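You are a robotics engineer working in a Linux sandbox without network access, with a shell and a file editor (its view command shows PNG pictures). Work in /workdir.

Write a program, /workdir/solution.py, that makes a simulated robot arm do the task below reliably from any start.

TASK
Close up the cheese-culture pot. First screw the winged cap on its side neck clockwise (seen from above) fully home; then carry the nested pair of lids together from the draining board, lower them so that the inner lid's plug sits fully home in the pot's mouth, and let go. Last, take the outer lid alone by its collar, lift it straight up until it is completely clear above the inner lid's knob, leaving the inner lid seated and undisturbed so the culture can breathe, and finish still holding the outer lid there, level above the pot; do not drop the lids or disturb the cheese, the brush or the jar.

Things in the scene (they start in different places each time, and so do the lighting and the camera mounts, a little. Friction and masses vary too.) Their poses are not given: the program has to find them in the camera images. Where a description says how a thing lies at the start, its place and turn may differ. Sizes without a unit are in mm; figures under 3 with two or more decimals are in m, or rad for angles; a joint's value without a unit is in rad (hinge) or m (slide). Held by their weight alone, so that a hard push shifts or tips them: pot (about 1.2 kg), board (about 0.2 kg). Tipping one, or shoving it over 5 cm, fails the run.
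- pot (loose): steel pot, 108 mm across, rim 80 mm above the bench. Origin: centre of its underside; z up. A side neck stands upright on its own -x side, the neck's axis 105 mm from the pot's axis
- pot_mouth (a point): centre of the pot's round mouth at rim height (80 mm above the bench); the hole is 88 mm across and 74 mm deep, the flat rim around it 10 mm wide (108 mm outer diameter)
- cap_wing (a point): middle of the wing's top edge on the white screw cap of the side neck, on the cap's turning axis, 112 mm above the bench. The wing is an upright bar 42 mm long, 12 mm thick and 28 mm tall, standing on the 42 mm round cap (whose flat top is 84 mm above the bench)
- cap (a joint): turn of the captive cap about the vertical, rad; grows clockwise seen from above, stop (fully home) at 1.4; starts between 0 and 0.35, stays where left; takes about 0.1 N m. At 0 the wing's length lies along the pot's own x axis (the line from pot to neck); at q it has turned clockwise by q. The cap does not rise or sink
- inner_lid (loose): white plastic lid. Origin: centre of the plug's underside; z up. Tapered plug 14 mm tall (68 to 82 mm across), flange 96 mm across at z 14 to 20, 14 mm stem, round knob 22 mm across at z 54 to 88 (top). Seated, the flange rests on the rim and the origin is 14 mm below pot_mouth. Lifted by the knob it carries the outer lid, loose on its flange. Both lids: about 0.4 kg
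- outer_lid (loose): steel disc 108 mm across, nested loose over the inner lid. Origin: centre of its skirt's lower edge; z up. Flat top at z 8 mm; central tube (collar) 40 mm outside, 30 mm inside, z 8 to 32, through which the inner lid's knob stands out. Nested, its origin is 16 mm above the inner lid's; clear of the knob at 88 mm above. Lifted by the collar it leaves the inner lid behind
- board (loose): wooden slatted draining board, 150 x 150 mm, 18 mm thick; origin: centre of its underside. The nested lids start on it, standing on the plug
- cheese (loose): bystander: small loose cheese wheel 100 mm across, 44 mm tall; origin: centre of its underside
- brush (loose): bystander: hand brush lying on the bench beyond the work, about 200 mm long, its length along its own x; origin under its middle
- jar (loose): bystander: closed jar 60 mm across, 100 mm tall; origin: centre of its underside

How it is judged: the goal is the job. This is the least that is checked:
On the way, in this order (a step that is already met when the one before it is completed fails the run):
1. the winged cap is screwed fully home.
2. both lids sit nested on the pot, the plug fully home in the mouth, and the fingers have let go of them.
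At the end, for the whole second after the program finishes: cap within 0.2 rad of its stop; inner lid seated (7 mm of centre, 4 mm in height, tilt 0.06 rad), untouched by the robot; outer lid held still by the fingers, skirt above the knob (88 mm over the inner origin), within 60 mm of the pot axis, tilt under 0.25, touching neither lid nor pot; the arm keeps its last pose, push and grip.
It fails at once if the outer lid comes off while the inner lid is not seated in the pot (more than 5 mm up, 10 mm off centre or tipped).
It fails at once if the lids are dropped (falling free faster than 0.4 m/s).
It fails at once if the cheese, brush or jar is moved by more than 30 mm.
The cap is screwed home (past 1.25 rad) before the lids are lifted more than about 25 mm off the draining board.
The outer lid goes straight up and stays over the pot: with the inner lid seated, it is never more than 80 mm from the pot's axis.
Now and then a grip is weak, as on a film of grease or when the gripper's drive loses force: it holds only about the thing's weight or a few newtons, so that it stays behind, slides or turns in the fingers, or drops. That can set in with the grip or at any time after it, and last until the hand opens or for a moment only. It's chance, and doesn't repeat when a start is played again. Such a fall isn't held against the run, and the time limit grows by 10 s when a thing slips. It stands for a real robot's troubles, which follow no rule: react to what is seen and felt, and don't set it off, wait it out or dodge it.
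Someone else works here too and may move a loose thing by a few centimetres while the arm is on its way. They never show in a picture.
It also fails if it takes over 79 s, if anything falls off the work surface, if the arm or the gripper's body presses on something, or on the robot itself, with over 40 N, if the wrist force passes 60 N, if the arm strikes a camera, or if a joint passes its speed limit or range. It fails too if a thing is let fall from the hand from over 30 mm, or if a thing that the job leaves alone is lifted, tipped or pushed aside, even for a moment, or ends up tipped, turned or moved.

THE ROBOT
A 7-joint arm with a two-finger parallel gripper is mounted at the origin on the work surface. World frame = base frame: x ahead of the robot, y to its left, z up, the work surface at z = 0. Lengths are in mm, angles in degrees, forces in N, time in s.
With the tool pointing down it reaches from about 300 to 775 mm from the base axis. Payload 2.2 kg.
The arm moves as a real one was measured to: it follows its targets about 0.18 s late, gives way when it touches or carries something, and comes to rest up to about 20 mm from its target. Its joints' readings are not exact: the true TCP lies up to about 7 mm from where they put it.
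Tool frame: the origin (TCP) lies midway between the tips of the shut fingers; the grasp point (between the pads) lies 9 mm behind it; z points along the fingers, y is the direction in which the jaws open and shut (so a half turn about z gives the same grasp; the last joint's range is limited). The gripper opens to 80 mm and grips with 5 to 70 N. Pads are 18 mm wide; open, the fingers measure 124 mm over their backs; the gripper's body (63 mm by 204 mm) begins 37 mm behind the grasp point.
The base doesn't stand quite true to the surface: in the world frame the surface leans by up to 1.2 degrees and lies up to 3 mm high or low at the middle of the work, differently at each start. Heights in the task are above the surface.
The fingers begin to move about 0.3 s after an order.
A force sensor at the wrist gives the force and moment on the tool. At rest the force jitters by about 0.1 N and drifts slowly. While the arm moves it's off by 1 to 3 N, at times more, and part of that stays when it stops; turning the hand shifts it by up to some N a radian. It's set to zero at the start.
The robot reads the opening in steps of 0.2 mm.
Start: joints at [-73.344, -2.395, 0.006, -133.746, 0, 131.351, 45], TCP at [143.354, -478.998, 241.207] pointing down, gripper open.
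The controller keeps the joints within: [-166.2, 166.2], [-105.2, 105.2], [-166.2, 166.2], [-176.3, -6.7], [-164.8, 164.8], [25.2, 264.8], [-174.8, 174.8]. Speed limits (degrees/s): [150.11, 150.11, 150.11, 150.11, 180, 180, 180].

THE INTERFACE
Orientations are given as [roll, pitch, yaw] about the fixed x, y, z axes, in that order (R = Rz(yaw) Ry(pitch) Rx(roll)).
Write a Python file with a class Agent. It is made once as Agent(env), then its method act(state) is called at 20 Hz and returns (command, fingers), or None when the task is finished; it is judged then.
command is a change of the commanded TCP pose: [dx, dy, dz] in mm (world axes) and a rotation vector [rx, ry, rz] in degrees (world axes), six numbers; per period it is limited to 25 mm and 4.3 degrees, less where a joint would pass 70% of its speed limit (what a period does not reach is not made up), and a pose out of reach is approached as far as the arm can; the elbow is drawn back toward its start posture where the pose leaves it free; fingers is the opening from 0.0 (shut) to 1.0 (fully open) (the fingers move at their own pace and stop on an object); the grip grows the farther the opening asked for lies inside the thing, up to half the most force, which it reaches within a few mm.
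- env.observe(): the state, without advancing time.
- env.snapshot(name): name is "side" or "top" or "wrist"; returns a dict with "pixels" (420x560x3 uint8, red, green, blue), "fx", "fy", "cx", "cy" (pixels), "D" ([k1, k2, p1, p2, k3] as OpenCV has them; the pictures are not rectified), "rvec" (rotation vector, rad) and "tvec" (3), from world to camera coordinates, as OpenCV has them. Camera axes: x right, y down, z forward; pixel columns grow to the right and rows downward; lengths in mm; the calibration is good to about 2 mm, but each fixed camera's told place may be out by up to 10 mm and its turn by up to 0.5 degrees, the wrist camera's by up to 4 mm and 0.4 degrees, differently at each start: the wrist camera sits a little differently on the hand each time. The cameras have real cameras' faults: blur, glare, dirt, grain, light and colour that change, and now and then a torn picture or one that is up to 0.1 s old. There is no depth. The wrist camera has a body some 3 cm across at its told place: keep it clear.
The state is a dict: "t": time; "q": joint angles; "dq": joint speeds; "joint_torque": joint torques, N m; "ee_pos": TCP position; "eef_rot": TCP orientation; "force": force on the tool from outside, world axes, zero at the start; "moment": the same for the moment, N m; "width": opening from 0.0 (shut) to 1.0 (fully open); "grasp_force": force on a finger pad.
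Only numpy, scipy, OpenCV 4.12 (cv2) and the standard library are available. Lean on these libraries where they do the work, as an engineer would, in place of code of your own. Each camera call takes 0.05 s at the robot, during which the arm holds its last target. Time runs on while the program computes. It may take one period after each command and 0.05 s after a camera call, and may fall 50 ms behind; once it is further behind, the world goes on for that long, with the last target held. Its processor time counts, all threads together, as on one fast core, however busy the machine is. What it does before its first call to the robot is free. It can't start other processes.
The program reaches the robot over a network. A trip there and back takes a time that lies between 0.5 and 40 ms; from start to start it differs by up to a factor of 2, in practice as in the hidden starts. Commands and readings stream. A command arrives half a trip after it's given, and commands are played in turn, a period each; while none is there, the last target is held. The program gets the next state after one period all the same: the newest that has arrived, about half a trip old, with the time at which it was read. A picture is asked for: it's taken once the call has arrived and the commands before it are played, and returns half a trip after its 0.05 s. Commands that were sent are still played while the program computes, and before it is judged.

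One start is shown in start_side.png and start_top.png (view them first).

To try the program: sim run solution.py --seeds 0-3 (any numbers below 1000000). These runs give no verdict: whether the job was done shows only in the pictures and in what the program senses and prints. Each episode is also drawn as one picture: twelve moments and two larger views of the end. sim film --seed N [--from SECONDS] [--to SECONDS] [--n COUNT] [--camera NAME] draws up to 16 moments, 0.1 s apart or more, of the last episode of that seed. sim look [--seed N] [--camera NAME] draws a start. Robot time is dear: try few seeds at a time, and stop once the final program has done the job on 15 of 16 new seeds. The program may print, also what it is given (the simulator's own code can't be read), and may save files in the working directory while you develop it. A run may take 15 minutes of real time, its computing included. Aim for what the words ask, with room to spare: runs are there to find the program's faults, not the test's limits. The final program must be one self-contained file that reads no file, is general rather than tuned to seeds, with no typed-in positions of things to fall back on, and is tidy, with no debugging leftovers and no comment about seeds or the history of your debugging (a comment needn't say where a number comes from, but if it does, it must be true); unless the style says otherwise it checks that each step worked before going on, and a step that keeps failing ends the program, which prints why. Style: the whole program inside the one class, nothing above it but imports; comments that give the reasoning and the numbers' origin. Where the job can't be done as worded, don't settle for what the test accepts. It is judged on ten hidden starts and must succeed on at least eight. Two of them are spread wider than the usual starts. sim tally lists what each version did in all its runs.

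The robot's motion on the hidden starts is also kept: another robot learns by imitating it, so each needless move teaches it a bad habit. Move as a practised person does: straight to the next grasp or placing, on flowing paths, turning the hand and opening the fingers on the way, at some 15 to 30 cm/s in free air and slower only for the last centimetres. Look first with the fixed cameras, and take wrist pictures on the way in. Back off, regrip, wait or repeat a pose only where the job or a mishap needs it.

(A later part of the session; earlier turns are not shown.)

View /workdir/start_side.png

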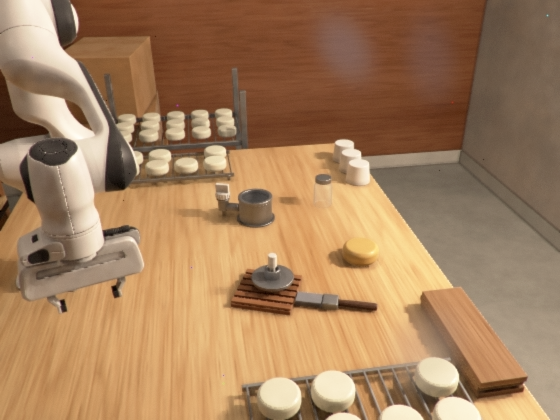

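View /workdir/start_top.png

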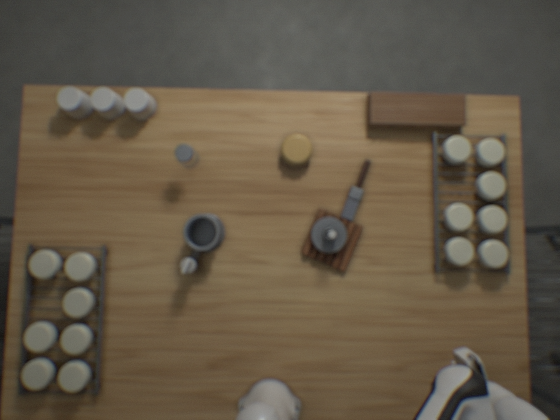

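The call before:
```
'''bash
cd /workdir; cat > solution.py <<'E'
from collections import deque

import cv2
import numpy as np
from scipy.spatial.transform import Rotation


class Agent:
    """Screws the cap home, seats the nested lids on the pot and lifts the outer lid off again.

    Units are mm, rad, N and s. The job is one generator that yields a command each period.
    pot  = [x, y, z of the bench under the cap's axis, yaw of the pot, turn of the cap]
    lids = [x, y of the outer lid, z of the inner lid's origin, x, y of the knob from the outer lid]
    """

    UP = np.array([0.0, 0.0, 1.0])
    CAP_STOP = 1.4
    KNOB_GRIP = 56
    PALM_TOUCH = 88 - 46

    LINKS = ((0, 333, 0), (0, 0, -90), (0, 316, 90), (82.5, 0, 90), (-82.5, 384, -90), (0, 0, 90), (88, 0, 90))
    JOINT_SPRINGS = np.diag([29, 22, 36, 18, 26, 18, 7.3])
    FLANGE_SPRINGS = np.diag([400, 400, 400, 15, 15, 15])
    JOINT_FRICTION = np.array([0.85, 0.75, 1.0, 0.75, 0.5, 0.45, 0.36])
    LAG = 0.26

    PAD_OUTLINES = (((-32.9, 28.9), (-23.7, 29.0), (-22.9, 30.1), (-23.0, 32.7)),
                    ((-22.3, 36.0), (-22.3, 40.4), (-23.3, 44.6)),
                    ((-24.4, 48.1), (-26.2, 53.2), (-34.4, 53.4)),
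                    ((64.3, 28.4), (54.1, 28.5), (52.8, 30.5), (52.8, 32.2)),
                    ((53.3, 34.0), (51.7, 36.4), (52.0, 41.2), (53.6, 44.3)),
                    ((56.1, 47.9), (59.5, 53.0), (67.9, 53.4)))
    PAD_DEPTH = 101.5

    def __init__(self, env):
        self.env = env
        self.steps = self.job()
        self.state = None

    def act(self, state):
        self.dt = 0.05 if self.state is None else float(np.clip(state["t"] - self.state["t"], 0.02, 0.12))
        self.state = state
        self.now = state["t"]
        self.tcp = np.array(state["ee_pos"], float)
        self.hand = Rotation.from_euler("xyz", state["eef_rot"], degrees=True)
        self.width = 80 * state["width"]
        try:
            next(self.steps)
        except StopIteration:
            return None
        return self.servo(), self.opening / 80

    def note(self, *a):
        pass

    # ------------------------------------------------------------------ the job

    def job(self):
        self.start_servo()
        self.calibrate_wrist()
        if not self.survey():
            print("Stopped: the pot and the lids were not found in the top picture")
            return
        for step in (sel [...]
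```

View /workdir/a.png

```text
seed 1: ran (20.97 s, 0.07 s of it while the program computed)
  peaks (forces smoothed over 0.04 s; joint_speed as a share of its limit): {'wrist_N': 7.35, 'joint_speed': 0.34}
  printed:
    Done
seed 1 drawn, picture: /workdir/pics/film_21_1.png
1 run
0.00 calib [-2.75  0.78 -0.16] 111 1.00
0.00 survey [449.05  18.28   0.     0.63   0.17] [ 658. -216.   18.    0.    0.] 0.8754079 0.7902936 0.49445194
0.00 approach
2.44 pot [459.02   3.16   1.18   0.56   0.25] 29 0.81
2.75 pot [458.61   2.73   3.72   0.56   0.19] 48 0.68
3.07 pot [458.3    2.99   4.11   0.62   0.29] 66 0.64
3.38 pot [457.77   3.74   4.07   0.61   0.31] 81 0.70
3.99 grip
4.69 turn
6.29 open
7.34 pot [457.82   4.83   2.89   0.62   1.36] 83 0.58
7.34 approach
8.56 lids [ 650.68 -200.32   12.98    0.39    0.14] 32 0.36
8.88 lids [ 663.84 -236.02   21.96    1.34    0.25] 95 0.81
9.19 lids [ 663.77 -236.19   23.13    0.95    0.65] 107 0.76
9.50 lids [ 663.01 -235.74   22.02    1.      0.65] 114 0.82
10.32 grip
11.02 lift
11.52 held [ -2.1    0.51 -57.19] [-0.18 -0.01] 47 0.69
11.52 approach
12.97 held [ -2.47   0.87 -57.27] [-0.04  0.18] 53 0.78
12.97 mouth [459.06   0.89   2.88   0.61   1.36] 12 0.67 [ 1.35 -4.08 -0.01]
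13.29 held [ -2.66   0.89 -57.55] [-0.12  0.28] 49 0.72
13.29 mouth [462.49   1.26   2.88   0.61   1.38] 20 0.69 [ 5.07 -4.13 -0.01]
13.60 held [ -2.49   0.81 -57.27] [-0.18  0.26] 46 0.68
13.60 mouth [457.77   3.15   2.84   0.62   1.35] 34 0.65 [-0.33 -1.29 -0.05]
13.92 held [ -2.57   1.19 -57.82] [0.28 0.07] 44 0.66
13.92 mouth [467.82   3.31   2.86   0.6    1.36] 28 0.38 [11.12 -3.14 -0.03]
14.03 seat
14.83 seated [-1.38 -1.23  0.54]
15.48 lids [543.97  64.15  70.    -0.07   0.61] 69 0.71
15.48 palm
16.75 touched [-0.53  0.46 -0.31]
16.75 grip
17.35 lift
19.60 held [  0.16  -0.76 -41.29] [-0.15 -0.41] 50 0.72
0.00 [ 143.1 -478.0  239.9] ref [ 0.7  1.2 -0.5] cmd [ 0.9  4.1 -1.1] yaw -73.3 -72.8 F [0.0 0.0 0.0] Mz 0.00 w 80.0 g 0
0.29 [ 143.1 -478.0  239.9] ref [10.0 16.1 -7.3] cmd [12.6 20.9 -7.7] yaw -73.3 -65.6 F [ 0.1 -0.4  0.1] Mz -0.00 w 80.0 g 0
0.39 [ 144.2 -476.5  237.8] ref [ 17.6  28.8 -11.0] cmd [ 21.3  35.2 -11.5] yaw -72.0 -58.8 F [-1.3 -1.0  1.5] Mz -0.04 w 80.0 g 0
0.49 [ 150.7 -469.1  231.0] ref [ 22.9  40.7 -10.7] cmd [25.3 46.3 -8.7] yaw -67.2 -51.4 F [-0.8 -0.3  1.0] Mz -0.02 w 80.0 g 0
0.59 [ 161.4 -455.9  222.8] ref [25.9 49.7 -7.3] cmd [26.5 54.6 -3.2] yaw -60.9 -43.9 F [ 0.1  0.2 -0.3] Mz 0.01 w 74.7 g 0
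0.69 [ 173.7 -438.8  216.1] ref [27.2 54.7 -4.0] cmd [26.3 59.1  1.0] yaw -54.5 -36.5 F [ 0.4  0.4 -1.6] Mz -0.00 w 65.2 g 0
0.79 [ 186.9 -418.7  212.1] ref [27.7 56.7 -2.0] cmd [25.9 61.4  2.8] yaw -47.6 -29.0 F [ 0.4  0.4 -0.4] Mz 0.01 w 55.3 g 0
0.89 [ 200.1 -396.8  210.2] ref [28.1 57.0 -1.1] cmd [25.7 61.8  3.3] yaw -40.3 -21.6 F [ 0.5  0.1 -0.1] Mz 0.02 w 47.5 g 0
0.99 [ 213.2 -373.9  209.1] ref [28.7 56.2 -0.6] cmd [25.7 60.6  3.5] yaw -32.8 -14.1 F [0.8 0.4 0.1] Mz 0.02 w 46.3 g 0
1.09 [ 226.3 -350.4  208.3] ref [29.2 54.8 -0.1] cmd [25.7 58.4  3.8] yaw -25.4 -6.7 F [-0.7  1.8  0.1] Mz 0.02 w 46.1 g 0
1.19 [ 239.4 -327.2  207.8] ref [29.8 53.8  0.3] cmd [25.7 56.5  4.2] yaw -18.0 0.7 F [ 0.1  1.3 -0.8] Mz 0.02 w 46.1 g 0
1.29 [ 252.3 -304.6  207.5] ref [30.6 53.3  0.5] cmd [25.8 55.3  4.5] yaw -10.6 7.2 F [0.5 1.4 1.3] Mz 0.03 w 46.1 g 0
1.39 [ 265.0 -282.6  207.5] ref [31.4 53.4  0.5] cmd [25.9 55.2  4.7] yaw -3.4 12.5 F [ 1.6  2.1 -0.3] Mz 0.03 w 46.1 g 0
1.49 [ 277.9 -260.9  207.6] ref [32.2 53.8  0.4] cmd [25.8 55.7  4.9] yaw 3.2 16.8 F [0.3 2.2 0.3] Mz 0.04 w 46.1 g 0
1.59 [ 290.9 -239.0  207.7] ref [32.9 54.0  0.3] cmd [25.4 55.9  5.2] yaw 9.0 20.1 F [-0.5  3.5 -0.9] Mz 0.04 w 46.1 g 0
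1.69 [ 304.0 -216.8  207.9] ref [33.4 54.0  0.1] cmd [25.5 56.5  5.2] yaw 13.8 22.5 F [ 0.0  1.6 -0.2] Mz 0.05 w 46.1 g 0
1.79 [ 317.1 -194.6  208.0] ref [34.0 53.9 -0.0] cmd [26.1 55.5  5.2] yaw 17.7 24.2 F [-1.0  3.0  0.6] Mz 0.03 w 46.1 g 0
1.89 [ 329.6 -172.3  207.9] ref [35.1 53.7  0.1] cmd [31.9 52.7  5.0] yaw 21.0 25.2 F [0.3 2.0 1.3] Mz 0.05 w 46.1 g 0
1.99 [ 340.2 -150.2  207.3] ref [38.1 53.8  0.7] cmd [37.6 52.1  4.2] yaw 23.4 25.7 F [-0.1  2.5 -0.4] Mz 0.05 w 46.1 g 0
2.09 [ 351.4 -129.4  208.5] ref [40.3 54.5 -0.5] cmd [41.1 53.2  2.5] yaw 24.8 26.0 F [ 0.5  2.3 -0.4] Mz 0.04 w 46.1 g 0
2.19 [ 364.8 -108.8  210.5] ref [38.6 53.0 -3.0] cmd [40.2 52.2 -1.3] yaw 25.6 26.2 F [ 1.1  3.5 -0.5] Mz 0.04 w 46.1 g 0
2.29 [378.8 -87.7 211.5] ref [34.8 48.5 -8.7] cmd [38.6 47.6 -9.0] yaw 26.0 26.2 F [1.5 2.9 1.1] Mz 0.03 w 46.1 g 0
2.39 [391.6 -67.1 210.7] ref [ 30.8  42.1 -15.1] cmd [ 34.8  41.3 -15.6] yaw 26.3 26.2 F [0.9 2.9 1.3] Mz 0.03 w 46.1 g 0
2.55 [408.6 -38.6 204.2] ref [ 25.1  31.9 -21.5] cmd [ 29.6  29.2 -21.9] yaw 26.2 26.3 F [ 0.7  3.4 -0.3] Mz 0.04 w 46.1 g 0
2.65 [415.6 -26.8 197.8] ref [ 23.1  28.3 -23.5] cmd [ 28.8  26.7 -24.6] yaw 26.2 26.3 F [0.2 2.6 0.8] Mz 0.03 w 46.1 g 0
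2.75 [423.1 -18.3 190.3] ref [ 20.3  25.1 -23.9] cmd [ 26.5  24.9 -25.6] yaw 26.2 25.7 F [0.3 1.6 1.4] Mz 0.03 w 46.1 g 0
2.92 [434.2  -1.3 174.2] ref [ 18.5   5.6 -17.2] cmd [ 25.1   3.1 -18.5] yaw 26.3 22.7 F [ 0.0  2.6 -0.6] Mz 0.04 w 46.1 g 0
3.02 [439.1   3.8 166.7] ref [ 16.4  -0.2 -14.4] cmd [ 23.4  -2.3 -15.9] yaw 25.4 21.9 F [ 0.1  2.8 -0.3] Mz 0.03 w 46.1 g 0
3.17 [448.9   2.5 156.9] ref [  8.8   0.6 -18.0] cmd [ 16.4  -1.4 -19.2] yaw 23.1 20.0 F [ 0.7  1.8 -0.1] Mz 0.03 w 46.1 g 0
3.27 [452.7   0.7 151.5] ref [  5.3   2.3 -21.6] cmd [ 12.9   1.1 -22.4] yaw 22.1 19.6 F [ 0.8  2.2 -0.2] Mz 0.05 w 46.1 g 0
3.38 [455.7  -0.7 144.9] ref [  2.3   3.9 -24.0] cmd [  8.8   4.1 -25.7] yaw 20.7 18.9 F [0.3 1.6 0.2] Mz 0.02 w 46.1 g 0
3.54 [456.7   0.8 129.5] ref [  1.1   2.9 -21.4] cmd [  7.4   3.2 -23.2] yaw 19.5 17.9 F [-0.5  1.9 -1.1] Mz 0.04 w 46.1 g 0
3.64 [456.8   2.1 121.5] ref [  1.0   1.6 -17.9] cmd [  7.7   1.4 -20.3] yaw 18.9 17.7 F [ 0.9  1.8 -0.7] Mz 0.03 w 46.1 g 0
3.74 [457.0   2.9 112.8] ref [  0.8   0.8 -12.2] cmd [  7.8   0.4 -14.7] yaw 18.2 17.7 F [ 1.0  2.3 -0.0] Mz 0.03 w 46.1 g 0
3.84 [456.6   3.4 104.8] ref [ 1.2  0.4 -6.0] cmd [ 9.1 -0.1 -7.5] yaw 17.8 17.6 F [ 0.1  2.3 -0.4] Mz 0.03 w 46.1 g 0
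3.94 [456.2   3.3  99.3] ref [ 1.5  0.5 -1.4] cmd [ 9.8  0.1 -1.9] yaw 17.6 17.6 F [-0.1  1.9 -1.1] Mz 0.03 w 46.1 g 0
4.04 [456.8   2.9  96.9] ref [1.0 0.8 1.1] cmd [8.2 0.4 2.4] yaw 17.5 17.6 F [ 0.1  2.4 -0.4] Mz 0.03 w 46.1 g 0
4.14 [457.7   2.7  96.6] ref [0.1 1.1 1.3] cmd [6.0 0.8 3.6] yaw 17.5 17.6 F [0.3 2.2 0.2] Mz 0.03 w 46.1 g 0
4.24 [458.4   2.9  96.9] ref [-0.7  0.9  1.0] cmd [3.8 0.5 3.9] yaw 17.6 17.6 F [0.4 2.1 0.1] Mz 0.02 w 46.1 g 0
4.34 [458.4   3.2  96.8] ref [-0.7  0.5  1.1] cmd [2.3 0.2 5.2] yaw 17.6 17.6 F [ 0.2  2.0 -0.1] Mz 0.04 w 44.4 g 0
4.44 [458.6   3.3  96.7] ref [-0.8  0.4  1.2] cmd [0.9 0.3 5.9] yaw 17.7 17.6 F [ 0.1  2.0 -0.1] Mz 0.04 w 36.0 g 0
4.54 [458.7   3.3  96.7] ref [-0.9  0.5  1.2] cmd [-0.3  0.9  6.2] yaw 17.7 17.6 F [ 0.1  2.0 -0.2] Mz 0.03 w 26.3 g 0
4.64 [458.8   3.1  96.6] ref [-1.0  0.6  1.3] cmd [-1.5  1.7  6.6] yaw 17.7 17.6 F [0.2 1.9 0.1] Mz 0.03 w 16.5 g 0
4.74 [458.8   3.4  96.6] ref [-1.1  0.3  1.3] cmd [-1.9  1.3  6.7] yaw 17.8 15.9 F [-0.0  2.1  0.7] Mz 0.00 w 11.7 g 35
4.84 [458.8   3.4  96.6] ref [-1.1  0.3  1.3] cmd [-2.1  1.2  6.9] yaw 17.5 11.9 F [0.2 2.0 0.2] Mz 0.12 w 11.7 g 35
4.94 [458.8   3.4  96.6] ref [-1.0  0.3  1.3] cmd [-2.2  1.3  7.1] yaw 16.3 5.9 F [0.3 2.4 0.4] Mz 0.15 w 11.7 g 35
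5.04 [458.8   3.5  96.6] ref [-1.1  0.3  1.3] cmd [-2.4  1.3  7.3] yaw 13.3 -0.4 F [-0.4  2.4  0.4] Mz 0.16 w 11.7 g 35
5.14 [458.8   3.5  96.6] ref [-1.0  0.2  1.3] cmd [-2.5  1.3  7.5] yaw 8.7 -6.7 F [0.2 1.6 0.5] Mz 0.16 w 11.7 g 35
5.24 [458.8   3.6  96.7] ref [-1.1  0.1  1.3] cmd [-2.7  1.2  7.7] yaw 3.1 -13.0 F [ 0.1  2.3 -0.8] Mz 0.15 w 11.7 g 35
5.34 [458.8   3.7  96.7] ref [-1.0  0.0  1.3] cmd [-2.8  1.1  7.8] yaw -2.9 -19.3 F [-0.3  1.2 -0.3] Mz 0.15 w 11.7 g 35
5.44 [458.7   4.0  96.7] ref [-0.9 -0.2  1.3] cmd [-2.8  0.7  8.0] yaw -9.2 -25.6 F [ 0.6  1.7 -0.5] Mz 0.14 w 11.7 g 35
5.54 [458.6   4.2  96.7] ref [-0.8 -0.5  1.2] cmd [-2.8  0.3  8.2] yaw -15.6 -31.9 F [1.2 1.6 0.0] Mz 0.13 w 11.7 g 35
5.64 [458.5   4.3  96.7] ref [-0.8 -0.6  1.2] cmd [-2.9  0.1  8.4] yaw -21.9 -36.7 F [ 1.2  1.9 -1.1] Mz 0.14 w 11.7 g 35
5.74 [458.6   4.4  96.7] ref [-0.8 -0.7  1.2] cmd [-3.0 -0.1  8.6] yaw -28.0 -39.7 F [ 0.4  2.0 -1.0] Mz 0.11 w 11.7 g 35
5.84 [458.6   4.4  96.7] ref [-0.8 -0.7  1.2] cmd [-3.2 -0.3  8.7] yaw -33.1 -41.6 F [ 1.1  1.6 -0.9] Mz 0.10 w 11.7 g 35
5.94 [458.6   4.5  96.7] ref [-0.8 -0.7  1.2] cmd [-3.3 -0.4  8.9] yaw -36.9 -43.1 F [ 0.6  1.8 -1.3] Mz 0.10 w 11.7 g 35
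6.04 [458.6   4.5  96.7] ref [-0.9 -0.7  1.2] cmd [-3.5 -0.5  9.1] yaw -39.7 -44.5 F [ 1.2  1.5 -1.1] Mz 0.10 w 11.7 g 35
6.14 [458.6   4.5  96.7] ref [-0.9 -0.7  1.2] cmd [-3.6 -0.6  9.3] yaw -41.8 -45.9 F [ 1.1  2.2 -1.5] Mz 0.09 w 11.7 g 35
6.24 [458.6   4.5  96.7] ref [-0.9 -0.7  1.2] cmd [-3.8 -0.7  9.5] yaw -43.4 -47.4 F [ 1.1  2.3 -1.4] Mz 0.10 w 11.7 g 35
6.34 [458.4   4.8  96.7] ref [ 0.3 -0.3 -0.0] cmd [-2.1 -0.5  7.7] yaw -44.7 -44.1 F [ 0.1  2.5 -1.7] Mz 0.14 w 11.7 g 35
6.44 [458.0   5.3  96.7] ref [ 0.6 -0.7 -0.0] cmd [-1.3 -2.1  7.6] yaw -45.3 -44.1 F [ 0.2  0.7 -0.2] Mz 0.07 w 11.7 g 35
6.54 [458.0   5.3  96.7] ref [ 0.7 -0.7  0.0] cmd [-0.9 -2.4  7.4] yaw -45.0 -44.1 F [ 0.2  1.1 -0.5] Mz -0.06 w 11.7 g 35
6.64 [458.1   4.9  96.8] ref [ 0.5 -0.4 -0.1] cmd [-0.8 -2.1  7.1] yaw -44.5 -44.1 F [0.7 0.7 0.2] Mz 0.02 w 13.4 g 0
6.74 [458.4   4.3  97.0] ref [0.2 0.2 1.2] cmd [-2.4 -1.2  9.4] yaw -44.2 -44.1 F [0.5 0.5 0.3] Mz 0.02 w 21.8 g 0
6.84 [458.4   3.9  97.0] ref [0.2 0.7 8.7] cmd [-3.8 -0.2 17.4] yaw -44.2 -44.1 F [ 0.4  0.8 -0.2] Mz 0.02 w 31.5 g 0
6.94 [458.7   3.7  97.6] ref [-0.1  0.8 21.6] cmd [-4.2  0.8 29.8] yaw -44.2 -44.1 F [ 0.7  1.0 -0.3] Mz 0.02 w 41.3 g 0
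7.04 [458.7   3.6 101.0] ref [-0.0  0.9 33.2] cmd [-4.2  1.8 41.6] yaw -44.2 -44.1 F [ 0.9  1.0 -1.2] Mz 0.01 w 45.5 g 0
7.14 [458.2   3.3 109.4] ref [ 0.4  1.2 38.1] cmd [-3.6  2.6 47.2] yaw -44.3 -44.1 F [ 0.4  1.3 -0.8] Mz 0.02 w 45.9 g 0
7.24 [457.9   3.1 122.8] ref [ 0.7  1.4 35.7] cmd [-2.8  3.1 45.5] yaw -44.3 -44.1 F [ 0.3  0.1 -1.3] Mz 0.01 w 46.1 g 0
7.34 [457.7   3.2 138.7] ref [ 1.9  0.2 29.2] cmd [ 1.9  1.4 39.0] yaw -44.3 -44.1 F [-0.1  0.4  0.1] Mz 0.01 w 46.1 g 0
7.51 [457.0   3.9 161.6] ref [ 14.7 -13.9  22.1] cmd [ 17.1 -16.3  29.0] yaw -44.2 -44.1 F [0.3 0.1 1.3] Mz 0.01 w 46.1 g 0
7.61 [458.2   2.6 170.3] ref [ 24.9 -25.2  20.6] cmd [ 29.9 -27.6  24.4] yaw -44.2 -44.1 F [-0.9  1.9 -0.9] Mz 0.01 w 46.1 g 0
7.71 [465.3  -4.7 180.0] ref [ 32.7 -34.3  15.0] cmd [ 37.7 -36.7  18.7] yaw -44.1 -44.1 F [ 0.4  1.2 -0.1] Mz 0.01 w 46.1 g 0
7.81 [475.8 -16.8 190.3] ref [ 38.9 -40.8   6.2] cmd [ 43.4 -42.2   8.9] yaw -44.1 -44.1 F [-0.3  1.8  1.3] Mz 0.01 w 51.2 g 0
7.91 [488.6 -32.5 198.6] ref [ 43.4 -44.1  -1.3] cmd [ 47.8 -44.4  -0.1] yaw -44.1 -44.1 F [-0.2  0.7  1.3] Mz 0.02 w 53.7 g 0
8.01 [502.8 -50.1 202.9] ref [ 46.4 -45.6  -5.2] cmd [ 51.7 -45.3  -5.2] yaw -44.2 -44.1 F [-0.6  1.5  1.3] Mz 0.02 w 53.9 g 0
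8.11 [518.4 -68.3 203.4] ref [ 48.2 -46.5  -5.5] cmd [ 54.4 -46.0  -5.8] yaw -44.2 -44.1 F [0.2 1.1 0.7] Mz 0.01 w 53.9 g 0
8.21 [535.5 -86.7 201.9] ref [ 48.1 -47.0  -3.9] cmd [ 54.8 -46.3  -4.0] yaw -44.2 -44.1 F [ 0.3  1.8 -1.1] Mz 0.02 w 53.9 g 0
8.31 [ 553.5 -105.2  200.0] ref [ 45.2 -45.3  -2.2] cmd [ 52.0 -44.5  -1.7] yaw -44.2 -44.1 F [-0.5  1.6  0.5] Mz 0.01 w 53.9 g 0
8.41 [ 571.5 -123.7  198.6] ref [ 40.5 -41.5  -5.1] cmd [ 47.4 -40.8  -4.2] yaw -44.2 -44.1 F [1.6 0.2 0.6] Mz 0.02 w 53.9 g 0
8.51 [ 588.1 -141.3  197.6] ref [ 35.2 -36.3 -11.3] cmd [ 42.2 -35.7 -10.0] yaw -44.2 -44.1 F [ 1.0  0.3 -0.1] Mz 0.01 w 53.9 g 0
8.68 [ 611.2 -166.3  192.4] ref [ 27.4 -28.3 -19.8] cmd [ 34.7 -27.8 -18.2] yaw -44.2 -44.1 F [ 0.9 -0.2 -0.5] Mz 0.01 w 53.9 g 0
8.78 [ 620.3 -176.1  186.3] ref [ 24.8 -25.6 -22.1] cmd [ 34.2 -26.6 -21.5] yaw -44.2 -44.1 F [ 0.4  0.6 -0.1] Mz 0.02 w 53.9 g 0
8.88 [ 630.2 -185.3  179.2] ref [ 20.2 -23.5 -22.7] cmd [ 30.5 -25.6 -22.9] yaw -44.1 -44.1 F [0.4 0.4 0.4] Mz 0.01 w 53.9 g 0
9.04 [ 645.0 -201.3  162.6] ref [ 13.3 -21.9  -9.9] cmd [ 21.2 -22.9  -8.5] yaw -44.1 -44.1 F [ 1.2 -0.0 -0.9] Mz 0.01 w 53.9 g 0
9.14 [ 650.3 -208.6  154.3] ref [ 10.7 -19.6  -6.4] cmd [ 18.7 -20.6  -4.2] yaw -44.1 -44.1 F [ 0.4  1.5 -0.2] Mz 0.01 w 53.9 g 0
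9.30 [ 658.2 -222.7  148.3] ref [  5.4 -10.6 -14.0] cmd [ 15.8 -11.8 -11.1] yaw -44.1 -44.1 F [1.3 0.8 0.1] Mz 0.01 w 53.9 g 0
9.40 [ 661.4 -229.2  145.8] ref [  2.7  -5.2 -20.5] cmd [ 13.0  -5.1 -18.1] yaw -44.2 -44.1 F [ 0.4  0.5 -0.2] Mz 0.02 w 53.9 g 0
9.50 [ 663.4 -232.4  140.9] ref [  0.9  -2.5 -24.5] cmd [  8.9  -1.0 -23.8] yaw -44.1 -44.1 F [0.5 0.4 0.3] Mz 0.02 w 53.9 g 0
9.67 [ 664.8 -233.4  125.4] ref [ -0.7  -1.7 -24.1] cmd [  4.7  -0.0 -23.7] yaw -44.1 -44.1 F [ 1.0  0.3 -0.4] Mz 0.01 w 53.9 g 0
9.77 [ 665.3 -233.0  116.1] ref [ -1.3  -2.1 -22.6] cmd [  3.8  -0.9 -22.2] yaw -44.0 -44.1 F [0.6 0.7 1.1] Mz 0.00 w 53.9 g 0
9.87 [ 665.9 -232.9  105.6] ref [ -1.9  -2.2 -17.9] cmd [  2.6  -1.5 -16.7] yaw -44.0 -44.1 F [1.1 0.6 0.3] Mz 0.01 w 53.9 g 0
9.97 [ 665.6 -233.1   95.3] ref [ -1.6  -2.0 -11.6] cmd [ 2.6 -1.6 -9.5] yaw -44.0 -44.1 F [ 0.3  0.7 -1.0] Mz 0.02 w 53.9 g 0
10.07 [ 664.9 -233.6   87.4] ref [-0.9 -1.5 -6.4] cmd [ 3.3 -1.5 -3.3] yaw -44.1 -44.1 F [ 1.0  0.8 -0.6] Mz 0.01 w 53.9 g 0
10.17 [ 664.4 -234.1   82.8] ref [-0.4 -1.0 -3.3] cmd [ 3.7 -1.3  0.1] yaw -44.2 -44.1 F [0.5 0.8 0.3] Mz 0.02 w 53.9 g 0
10.27 [ 664.3 -234.4   81.0] ref [-0.3 -0.7 -2.3] cmd [ 3.6 -1.3  0.7] yaw -44.2 -44.1 F [ 0.8  0.5 -0.1] Mz 0.01 w 53.9 g 0
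10.37 [ 664.5 -234.5   80.7] ref [-0.5 -0.6 -2.0] cmd [ 3.1 -1.6  0.5] yaw -44.2 -44.1 F [ 0.5  0.6 -0.1] Mz 0.01 w 53.9 g 0
10.47 [ 664.7 -234.4   80.7] ref [-0.7 -0.7 -2.0] cmd [ 2.7 -2.2 -0.3] yaw -44.2 -44.1 F [0.6 0.7 0.1] Mz 0.02 w 53.9 g 0
10.57 [ 664.7 -234.4   80.5] ref [-0.7 -0.7 -1.8] cmd [ 2.4 -2.7 -0.5] yaw -44.2 -44.1 F [ 0.6  0.8 -0.1] Mz 0.02 w 53.9 g 0
10.67 [ 664.7 -234.5   79.9] ref [-0.7 -0.6 -1.2] cmd [ 2.2 -3.1  0.1] yaw -44.2 -44.1 F [0.5 0.8 0.2] Mz 0.01 w 52.5 g 0
10.77 [ 664.6 -234.5   79.2] ref [-0.6 -0.6 -0.5] cmd [ 2.1 -3.5  1.0] yaw -44.2 -44.1 F [ 0.6  0.6 -0.1] Mz 0.01 w 44.0 g 0
10.87 [ 664.5 -234.7   78.9] ref [-0.5 -0.3 -0.1] cmd [ 2.1 -3.2  1.6] yaw -44.1 -44.1 F [ 0.4  0.8 -0.0] Mz 0.02 w 34.4 g 0
10.97 [ 664.3 -235.1   78.8] ref [-0.3 -0.0 -0.1] cmd [ 2.1 -2.7  1.9] yaw -43.9 -44.1 F [0.6 0.8 0.3] Mz 0.01 w 24.3 g 0
11.07 [ 664.4 -235.1   78.8] ref [-0.4  0.0  4.4] cmd [-0.3 -1.5 18.8] yaw -43.9 -44.1 F [ 0.8  1.3 -0.0] Mz 0.00 w 21.2 g 35
11.17 [ 664.5 -235.1   79.0] ref [-0.4  0.0 13.7] cmd [-0.9 -1.2 28.2] yaw -43.9 -44.1 F [ 0.8  0.5 -3.3] Mz 0.01 w 21.2 g 35
11.27 [ 664.8 -235.3   80.1] ref [-0.8  0.2 22.6] cmd [-1.4 -0.9 37.0] yaw -43.9 -44.1 F [ 0.6  0.7 -4.4] Mz 0.01 w 21.2 g 35
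11.37 [ 665.2 -235.3   84.8] ref [-1.2  0.2 27.9] cmd [-2.1 -0.6 43.4] yaw -43.9 -44.1 F [ 0.9  1.0 -3.9] Mz 0.01 w 21.2 g 35
11.47 [ 665.4 -235.3   93.7] ref [-1.4  0.2 28.5] cmd [-2.7 -0.5 44.8] yaw -43.8 -44.1 F [ 1.2  0.5 -4.8] Mz 0.02 w 21.2 g 35
11.62 [ 665.8 -235.2  112.8] ref [-2.8  2.6 31.5] cmd [-4.5  2.8 46.6] yaw -43.8 -44.1 F [ 0.3  0.2 -3.3] Mz 0.02 w 21.2 g 35
11.72 [ 666.1 -235.1  123.7] ref [-5.4  8.7 34.2] cmd [-7.6  8.9 48.5] yaw -43.8 -44.1 F [ 0.3  0.0 -3.5] Mz 0.02 w 21.2 g 35
11.82 [ 665.5 -234.7  135.2] ref [-9.3 19.4 33.9] cmd [-11.1  20.2  48.7] yaw -43.8 -44.1 F [ 0.6  0.6 -3.9] Mz 0.01 w 21.2 g 35
11.93 [ 665.3 -232.1  149.5] ref [-15.4  32.8  27.8] cmd [-16.0  34.2  41.9] yaw -44.0 -44.1 F [ 1.0 -0.3 -2.7] Mz 0.01 w 21.2 g 35
12.03 [ 664.9 -224.9  163.7] ref [-22.7  45.3  19.2] cmd [-24.7  48.4  32.5] yaw -44.1 -44.1 F [ 2.1 -1.1 -2.8] Mz -0.00 w 21.2 g 35
12.12 [ 661.6 -211.0  174.8] ref [-27.9  52.7  12.0] cmd [-30.9  56.8  24.5] yaw -44.1 -44.1 F [ 1.8 -0.4 -3.5] Mz -0.00 w 21.2 g 35
12.22 [ 654.7 -190.3  181.9] ref [-29.9  54.7   7.4] cmd [-33.7  57.5  19.4] yaw -44.1 -44.1 F [ 0.3  0.8 -1.6] Mz -0.01 w 21.2 g 35
12.32 [ 646.3 -166.2  186.1] ref [-30.8  53.9   4.6] cmd [-35.1  54.7  16.7] yaw -44.0 -44.1 F [ 1.6 -0.0 -3.6] Mz -0.00 w 21.2 g 35
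12.43 [ 637.3 -142.0  188.3] ref [-31.2  53.5   3.2] cmd [-36.0  52.7  15.5] yaw -43.9 -44.1 F [ 0.5  0.3 -2.4] Mz 0.01 w 21.2 g 35
12.53 [ 627.4 -118.7  189.2] ref [-30.7  54.3   2.6] cmd [-35.8  52.7  15.4] yaw -43.9 -44.1 F [ 0.2  0.8 -2.7] Mz 0.01 w 21.2 g 35
12.62 [616.8 -96.1 189.7] ref [-29.5  55.3   2.2] cmd [-34.7  53.6  15.4] yaw -44.0 -44.1 F [ 0.6  0.5 -3.3] Mz 0.01 w 21.2 g 35
12.72 [606.0 -73.2 190.3] ref [-27.1  53.8   1.7] cmd [-32.3  51.8  15.0] yaw -44.0 -44.1 F [-0.1 -0.5 -2.7] Mz -0.00 w 21.2 g 35
12.82 [595.4 -49.8 191.0] ref [-23.8  48.9   1.0] cmd [-29.1  46.5  14.2] yaw -44.0 -44.1 F [ 0.3  0.7 -3.0] Mz 0.01 w 21.2 g 35
12.93 [585.4 -26.9 191.7] ref [-20.1  42.0   0.4] cmd [-25.2  39.0  13.4] yaw -44.0 -44.1 F [ 1.5  1.3 -2.2] Mz 0.01 w 21.2 g 35
13.09 [570.7   5.0 192.2] ref [-13.9  31.8  -0.0] cmd [-18.2  27.9  12.7] yaw -43.9 -44.1 F [ 0.0  3.4 -3.7] Mz 0.01 w 21.2 g 35
13.19 [564.4  16.5 192.3] ref [-11.2  29.4  -1.7] cmd [-15.5  27.0  10.9] yaw -43.9 -44.1 F [ 0.1  1.2 -3.2] Mz 0.01 w 21.2 g 35
13.29 [559.2  26.6 192.0] ref [-8.6 26.2 -4.8] cmd [-12.5  25.3   7.7] yaw -44.1 -44.1 F [ 0.8  0.9 -3.4] Mz 0.01 w 21.2 g 35
13.45 [551.9  44.7 190.0] ref [ -4.2  16.0 -10.2] cmd [-4.7 15.3 -0.8] yaw -44.1 -44.1 F [-0.1  0.7 -3.2] Mz 0.02 w 21.2 g 35
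13.55 [549.1  52.4 187.8] ref [ -2.2  10.2 -16.9] cmd [-2.2  9.3 -8.1] yaw -44.1 -44.1 F [ 0.9  1.3 -3.1] Mz 0.01 w 21.2 g 35
13.72 [544.9  60.3 180.2] ref [  1.3   4.1 -24.3] cmd [  2.2   3.4 -16.0] yaw -44.1 -44.1 F [-0.2  0.9 -3.8] Mz 0.01 w 21.2 g 35
13.82 [543.2  61.6 174.2] ref [  2.9   2.9 -24.2] cmd [  5.3   2.5 -17.4] yaw -44.1 -44.1 F [ 0.9  0.3 -3.7] Mz 0.01 w 21.2 g 35
13.92 [542.9  62.1 166.1] ref [  3.2   2.4 -20.1] cmd [  7.6   2.6 -14.0] yaw -44.1 -44.1 F [ 0.1  0.6 -2.8] Mz 0.02 w 21.2 g 35
14.08 [543.1  63.2 149.9] ref [ 3.0  1.1 -8.9] cmd [10.7  1.6 -1.0] yaw -44.1 -44.1 F [ 1.2  0.7 -4.0] Mz 0.02 w 21.2 g 35
14.18 [542.9  63.8 143.5] ref [ 3.2  0.6 -5.5] cmd [11.6  0.7  3.6] yaw -44.1 -44.1 F [ 1.6  0.4 -3.3] Mz 0.01 w 21.2 g 35
14.28 [542.9  63.9 139.9] ref [ 3.1  0.4 -4.9] cmd [12.0  0.2  4.8] yaw -44.1 -44.1 F [ 0.1  0.8 -3.6] Mz 0.00 w 21.2 g 35
14.38 [543.4  63.7 138.3] ref [ 2.7  0.6 -6.2] cmd [11.8  0.3  3.2] yaw -44.1 -44.1 F [ 0.1  0.6 -3.5] Mz 0.01 w 21.2 g 35
14.48 [543.9  63.4 137.2] ref [ 2.2  1.0 -8.2] cmd [11.4  0.7  0.4] yaw -44.1 -44.1 F [ 0.1  1.0 -3.7] Mz 0.01 w 21.2 g 35
14.58 [544.2  63.1 135.5] ref [ 1.8  1.2 -9.5] cmd [11.2  1.0 -1.6] yaw -44.1 -44.1 F [ 0.2  1.0 -3.5] Mz 0.02 w 21.2 g 35
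14.68 [544.4  63.1 132.6] ref [ 1.6  1.3 -9.6] cmd [11.3  1.2 -2.1] yaw -44.1 -44.1 F [ 0.6  0.7 -3.3] Mz 0.02 w 21.2 g 35
14.78 [544.5  63.1 128.8] ref [ 1.6  1.2 -8.8] cmd [11.5  1.2 -1.2] yaw -44.1 -44.1 F [ 0.7  0.3 -3.5] Mz 0.02 w 21.2 g 35
14.88 [545.4  63.2 127.4] ref [-0.7 -0.0 -0.1] cmd [ 5.7 -0.7  0.4] yaw -44.1 -44.1 F [ 0.1  0.6 -0.4] Mz 0.02 w 21.2 g 35
14.98 [545.8  63.1 127.3] ref [-1.1  0.0 -0.0] cmd [ 4.4 -0.6  1.0] yaw -44.1 -44.1 F [-0.3  1.4  1.2] Mz 0.01 w 21.2 g 35
15.08 [545.8  63.1 127.3] ref [-1.1  0.0 -0.0] cmd [ 3.5 -0.5  1.4] yaw -44.1 -44.1 F [-0.6  1.0  1.6] Mz 0.02 w 21.2 g 35
15.18 [545.8  63.1 127.3] ref [-1.1  0.0 -0.0] cmd [ 2.7 -0.4  1.8] yaw -44.1 -44.1 F [ 0.2  0.8 -0.1] Mz 0.01 w 22.8 g 0
15.28 [545.8  62.5 127.1] ref [-1.1  0.6  0.1] cmd [1.8 0.5 2.4] yaw -44.2 -44.1 F [ 0.3  0.8 -0.3] Mz 0.01 w 31.1 g 0
15.38 [545.9  62.0 127.2] ref [-1.2  1.1  0.1] cmd [0.9 1.7 2.8] yaw -44.2 -44.1 F [0.8 0.4 0.1] Mz 0.01 w 40.7 g 0
15.48 [545.6  61.9 127.0] ref [-1.1  1.7 -0.5] cmd [0.9 3.3 1.6] yaw -44.2 -44.1 F [0.6 0.4 0.1] Mz 0.02 w 50.8 g 0
15.65 [544.7  62.3 126.7] ref [-0.7  2.2 -2.7] cmd [ 2.3  5.3 -1.8] yaw -44.2 -44.1 F [ 0.3  0.5 -0.3] Mz 0.01 w 61.5 g 0
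15.75 [544.6  63.1 126.6] ref [-0.7  1.6 -4.1] cmd [ 2.1  5.0 -3.6] yaw -44.1 -44.1 F [ 0.2  0.9 -0.2] Mz 0.01 w 61.9 g 0
15.85 [544.2  64.4 125.7] ref [-0.2  0.3 -4.7] cmd [ 2.0  3.5 -4.6] yaw -44.0 -44.1 F [0.3 0.8 0.4] Mz 0.01 w 61.9 g 0
15.95 [544.0  65.6 124.2] ref [-0.1 -0.8 -4.7] cmd [ 1.5  1.6 -4.8] yaw -43.9 -44.1 F [0.5 0.5 0.2] Mz 0.01 w 61.9 g 0
16.05 [544.1  66.0 122.3] ref [-0.2 -1.3 -4.2] cmd [ 0.7  0.4 -4.3] yaw -44.0 -44.1 F [ 0.3  0.7 -0.0] Mz 0.01 w 61.9 g 0
16.15 [544.3  65.6 120.2] ref [-0.4 -0.8 -3.7] cmd [-0.2  0.6 -3.6] yaw -44.0 -44.1 F [ 0.6  0.7 -0.0] Mz 0.00 w 61.9 g 0
16.25 [544.3  64.7 118.4] ref [-0.4  0.0 -3.4] cmd [-0.3  1.7 -3.0] yaw -44.1 -44.1 F [ 0.4  0.8 -0.2] Mz 0.00 w 61.9 g 0
16.35 [543.9  64.1 116.8] ref [-0.0  0.6 -3.3] cmd [ 0.2  2.7 -2.8] yaw -44.2 -44.1 F [ 0.3  0.4 -0.0] Mz 0.01 w 61.9 g 0
16.45 [543.6  64.0 115.6] ref [ 0.3  0.7 -3.6] cmd [ 0.8  3.1 -3.1] yaw -44.2 -44.1 F [0.7 0.7 0.0] Mz 0.02 w 61.9 g 0
16.55 [543.4  64.4 114.4] ref [ 0.5  0.3 -3.9] cmd [ 1.3  2.7 -3.6] yaw -44.1 -44.1 F [ 0.2  0.8 -0.0] Mz 0.02 w 61.9 g 0
16.65 [543.4  65.0 113.2] ref [ 0.5 -0.2 -4.2] cmd [ 1.6  1.9 -4.0] yaw -44.1 -44.1 F [0.5 0.8 0.4] Mz 0.01 w 61.9 g 0
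16.75 [543.4  65.2 111.7] ref [0.0 0.0 0.0] cmd [1.1 2.0 0.3] yaw -44.2 -44.2 F [-0.8  0.7  4.1] Mz 0.00 w 61.9 g 0
16.85 [543.8  65.2 111.7] ref [-0.4  0.0 -0.0] cmd [0.2 2.1 0.4] yaw -44.2 -44.2 F [0.0 0.8 1.8] Mz 0.01 w 61.9 g 0
16.95 [543.8  65.2 111.7] ref [-0.4  0.0  0.0] cmd [-0.1  2.0  0.5] yaw -44.2 -44.2 F [-0.0  0.3  1.9] Mz 0.01 w 61.9 g 0
17.05 [543.8  65.2 111.7] ref [-0.4  0.0  0.0] cmd [-0.4  2.0  0.7] yaw -44.2 -44.2 F [0.3 0.4 2.1] Mz 0.00 w 61.9 g 0
17.15 [543.8  65.2 111.7] ref [-0.4  0.0  0.0] cmd [-0.7  1.9  0.9] yaw -44.3 -44.2 F [0.5 0.5 2.1] Mz 0.01 w 56.6 g 0
17.25 [543.8  65.2 111.7] ref [-0.4  0.0  0.0] cmd [-1.0  1.8  1.0] yaw -44.3 -44.2 F [0.5 0.5 2.2] Mz 0.01 w 47.1 g 0
17.35 [543.8  65.2 111.7] ref [-0.4  0.0  1.5] cmd [-1.9  1.6  9.7] yaw -44.3 -44.2 F [0.6 0.5 1.8] Mz 0.00 w 38.7 g 35
17.45 [543.8  65.2 111.7] ref [-0.4  0.0  8.0] cmd [-3.9  1.1 18.5] yaw -44.3 -44.2 F [0.6 0.7 2.3] Mz 0.02 w 38.7 g 35
17.55 [543.9  65.3 112.1] ref [-0.5 -0.1 14.5] cmd [-4.1  0.6 24.8] yaw -44.3 -44.2 F [ 0.5  0.8 -1.9] Mz 0.02 w 38.5 g 35
17.65 [543.6  65.3 114.7] ref [-0.2 -0.1 19.0] cmd [-3.7  0.4 29.8] yaw -44.3 -44.2 F [ 0.2  0.3 -2.0] Mz 0.01 w 38.5 g 35
17.75 [543.3  65.2 120.3] ref [ 0.1  0.1 20.4] cmd [-3.2  0.4 32.0] yaw -44.4 -44.2 F [ 0.4  0.9 -1.3] Mz 0.02 w 38.5 g 35
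17.85 [543.2  65.0 128.1] ref [ 0.2  0.2 19.6] cmd [-2.6  0.5 31.2] yaw -44.4 -44.2 F [ 1.1  0.8 -1.5] Mz 0.01 w 38.5 g 35
17.95 [543.1  64.8 136.7] ref [ 0.3  0.4 18.0] cmd [-1.4  0.8 29.0] yaw -44.4 -44.2 F [ 0.5  0.8 -1.8] Mz 0.01 w 38.5 g 35
18.05 [542.8  64.7 145.0] ref [ 0.6  0.5 16.7] cmd [ 0.6  1.1 27.1] yaw -44.4 -44.2 F [ 0.9  1.0 -1.2] Mz 0.02 w 38.5 g 35
18.15 [542.3  64.4 152.2] ref [ 1.1  0.8 16.5] cmd [ 3.2  1.8 26.9] yaw -44.4 -44.2 F [ 0.6  0.8 -1.3] Mz 0.01 w 38.5 g 35
18.25 [542.3  64.3 158.5] ref [ 1.1  1.0 17.2] cmd [ 3.3  2.0 27.7] yaw -44.3 -44.2 F [ 0.7  0.7 -0.9] Mz 0.02 w 38.5 g 35
18.35 [543.3  64.3 164.8] ref [ 0.1  0.9 17.8] cmd [ 1.9  2.0 28.6] yaw -44.3 -44.2 F [ 0.8  0.9 -1.2] Mz 0.01 w 38.5 g 35
18.45 [544.5  64.6 171.4] ref [-1.1  0.6 18.0] cmd [ 0.1  1.7 28.9] yaw -44.3 -44.2 F [ 0.2  0.9 -1.2] Mz 0.01 w 38.5 g 35
18.55 [545.1  64.7 178.1] ref [-1.7  0.5 16.1] cmd [-1.0  1.6 27.2] yaw -44.3 -44.2 F [ 0.3  0.7 -0.9] Mz 0.02 w 38.5 g 35
18.65 [545.0  64.7 185.0] ref [-1.6  0.5 12.6] cmd [-1.3  1.6 23.9] yaw -44.3 -44.2 F [ 0.7  0.8 -1.5] Mz 0.01 w 38.5 g 35
18.75 [544.5  64.7 191.2] ref [-1.1  0.5  8.4] cmd [-1.0  1.7 19.6] yaw -44.3 -44.2 F [ 0.5  0.5 -0.6] Mz 0.01 w 38.5 g 35
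18.85 [544.0  64.7 196.0] ref [-0.6  0.6  4.7] cmd [-0.2  1.7 15.8] yaw -44.3 -44.2 F [ 0.9  1.0 -0.7] Mz 0.02 w 38.5 g 35
18.95 [543.5  64.7 198.9] ref [-0.1  0.5  2.3] cmd [ 0.4  1.8 13.2] yaw -44.2 -44.2 F [ 0.8  0.5 -1.3] Mz 0.01 w 38.5 g 35
19.05 [543.2  64.8 200.2] ref [0.1 0.5 1.0] cmd [ 0.8  1.8 12.0] yaw -44.2 -44.2 F [ 0.6  0.8 -1.5] Mz 0.01 w 38.5 g 35
19.15 [543.2  64.8 200.5] ref [0.2 0.4 0.8] cmd [ 0.9  1.7 12.1] yaw -44.2 -44.2 F [ 0.5  0.3 -1.6] Mz 0.01 w 38.5 g 35
19.25 [543.1  64.8 200.4] ref [0.3 0.4 0.8] cmd [ 1.0  1.8 12.4] yaw -44.2 -44.2 F [ 0.6  0.3 -1.1] Mz 0.01 w 38.5 g 35
19.35 [543.1  64.8 200.5] ref [0.3 0.4 0.8] cmd [ 1.0  1.9 12.4] yaw -44.2 -44.2 F [ 0.6  0.6 -1.5] Mz 0.01 w 38.5 g 35
19.45 [543.2  64.8 200.6] ref [0.2 0.4 0.6] cmd [ 1.0  2.0 12.4] yaw -44.2 -44.2 F [ 0.7  0.1 -1.3] Mz 0.01 w 38.5 g 35
19.55 [543.3  64.9 200.7] ref [0.1 0.4 0.5] cmd [ 0.9  1.9 12.3] yaw -44.2 -44.2 F [ 0.6  0.5 -1.5] Mz 0.01 w 38.5 g 35
```

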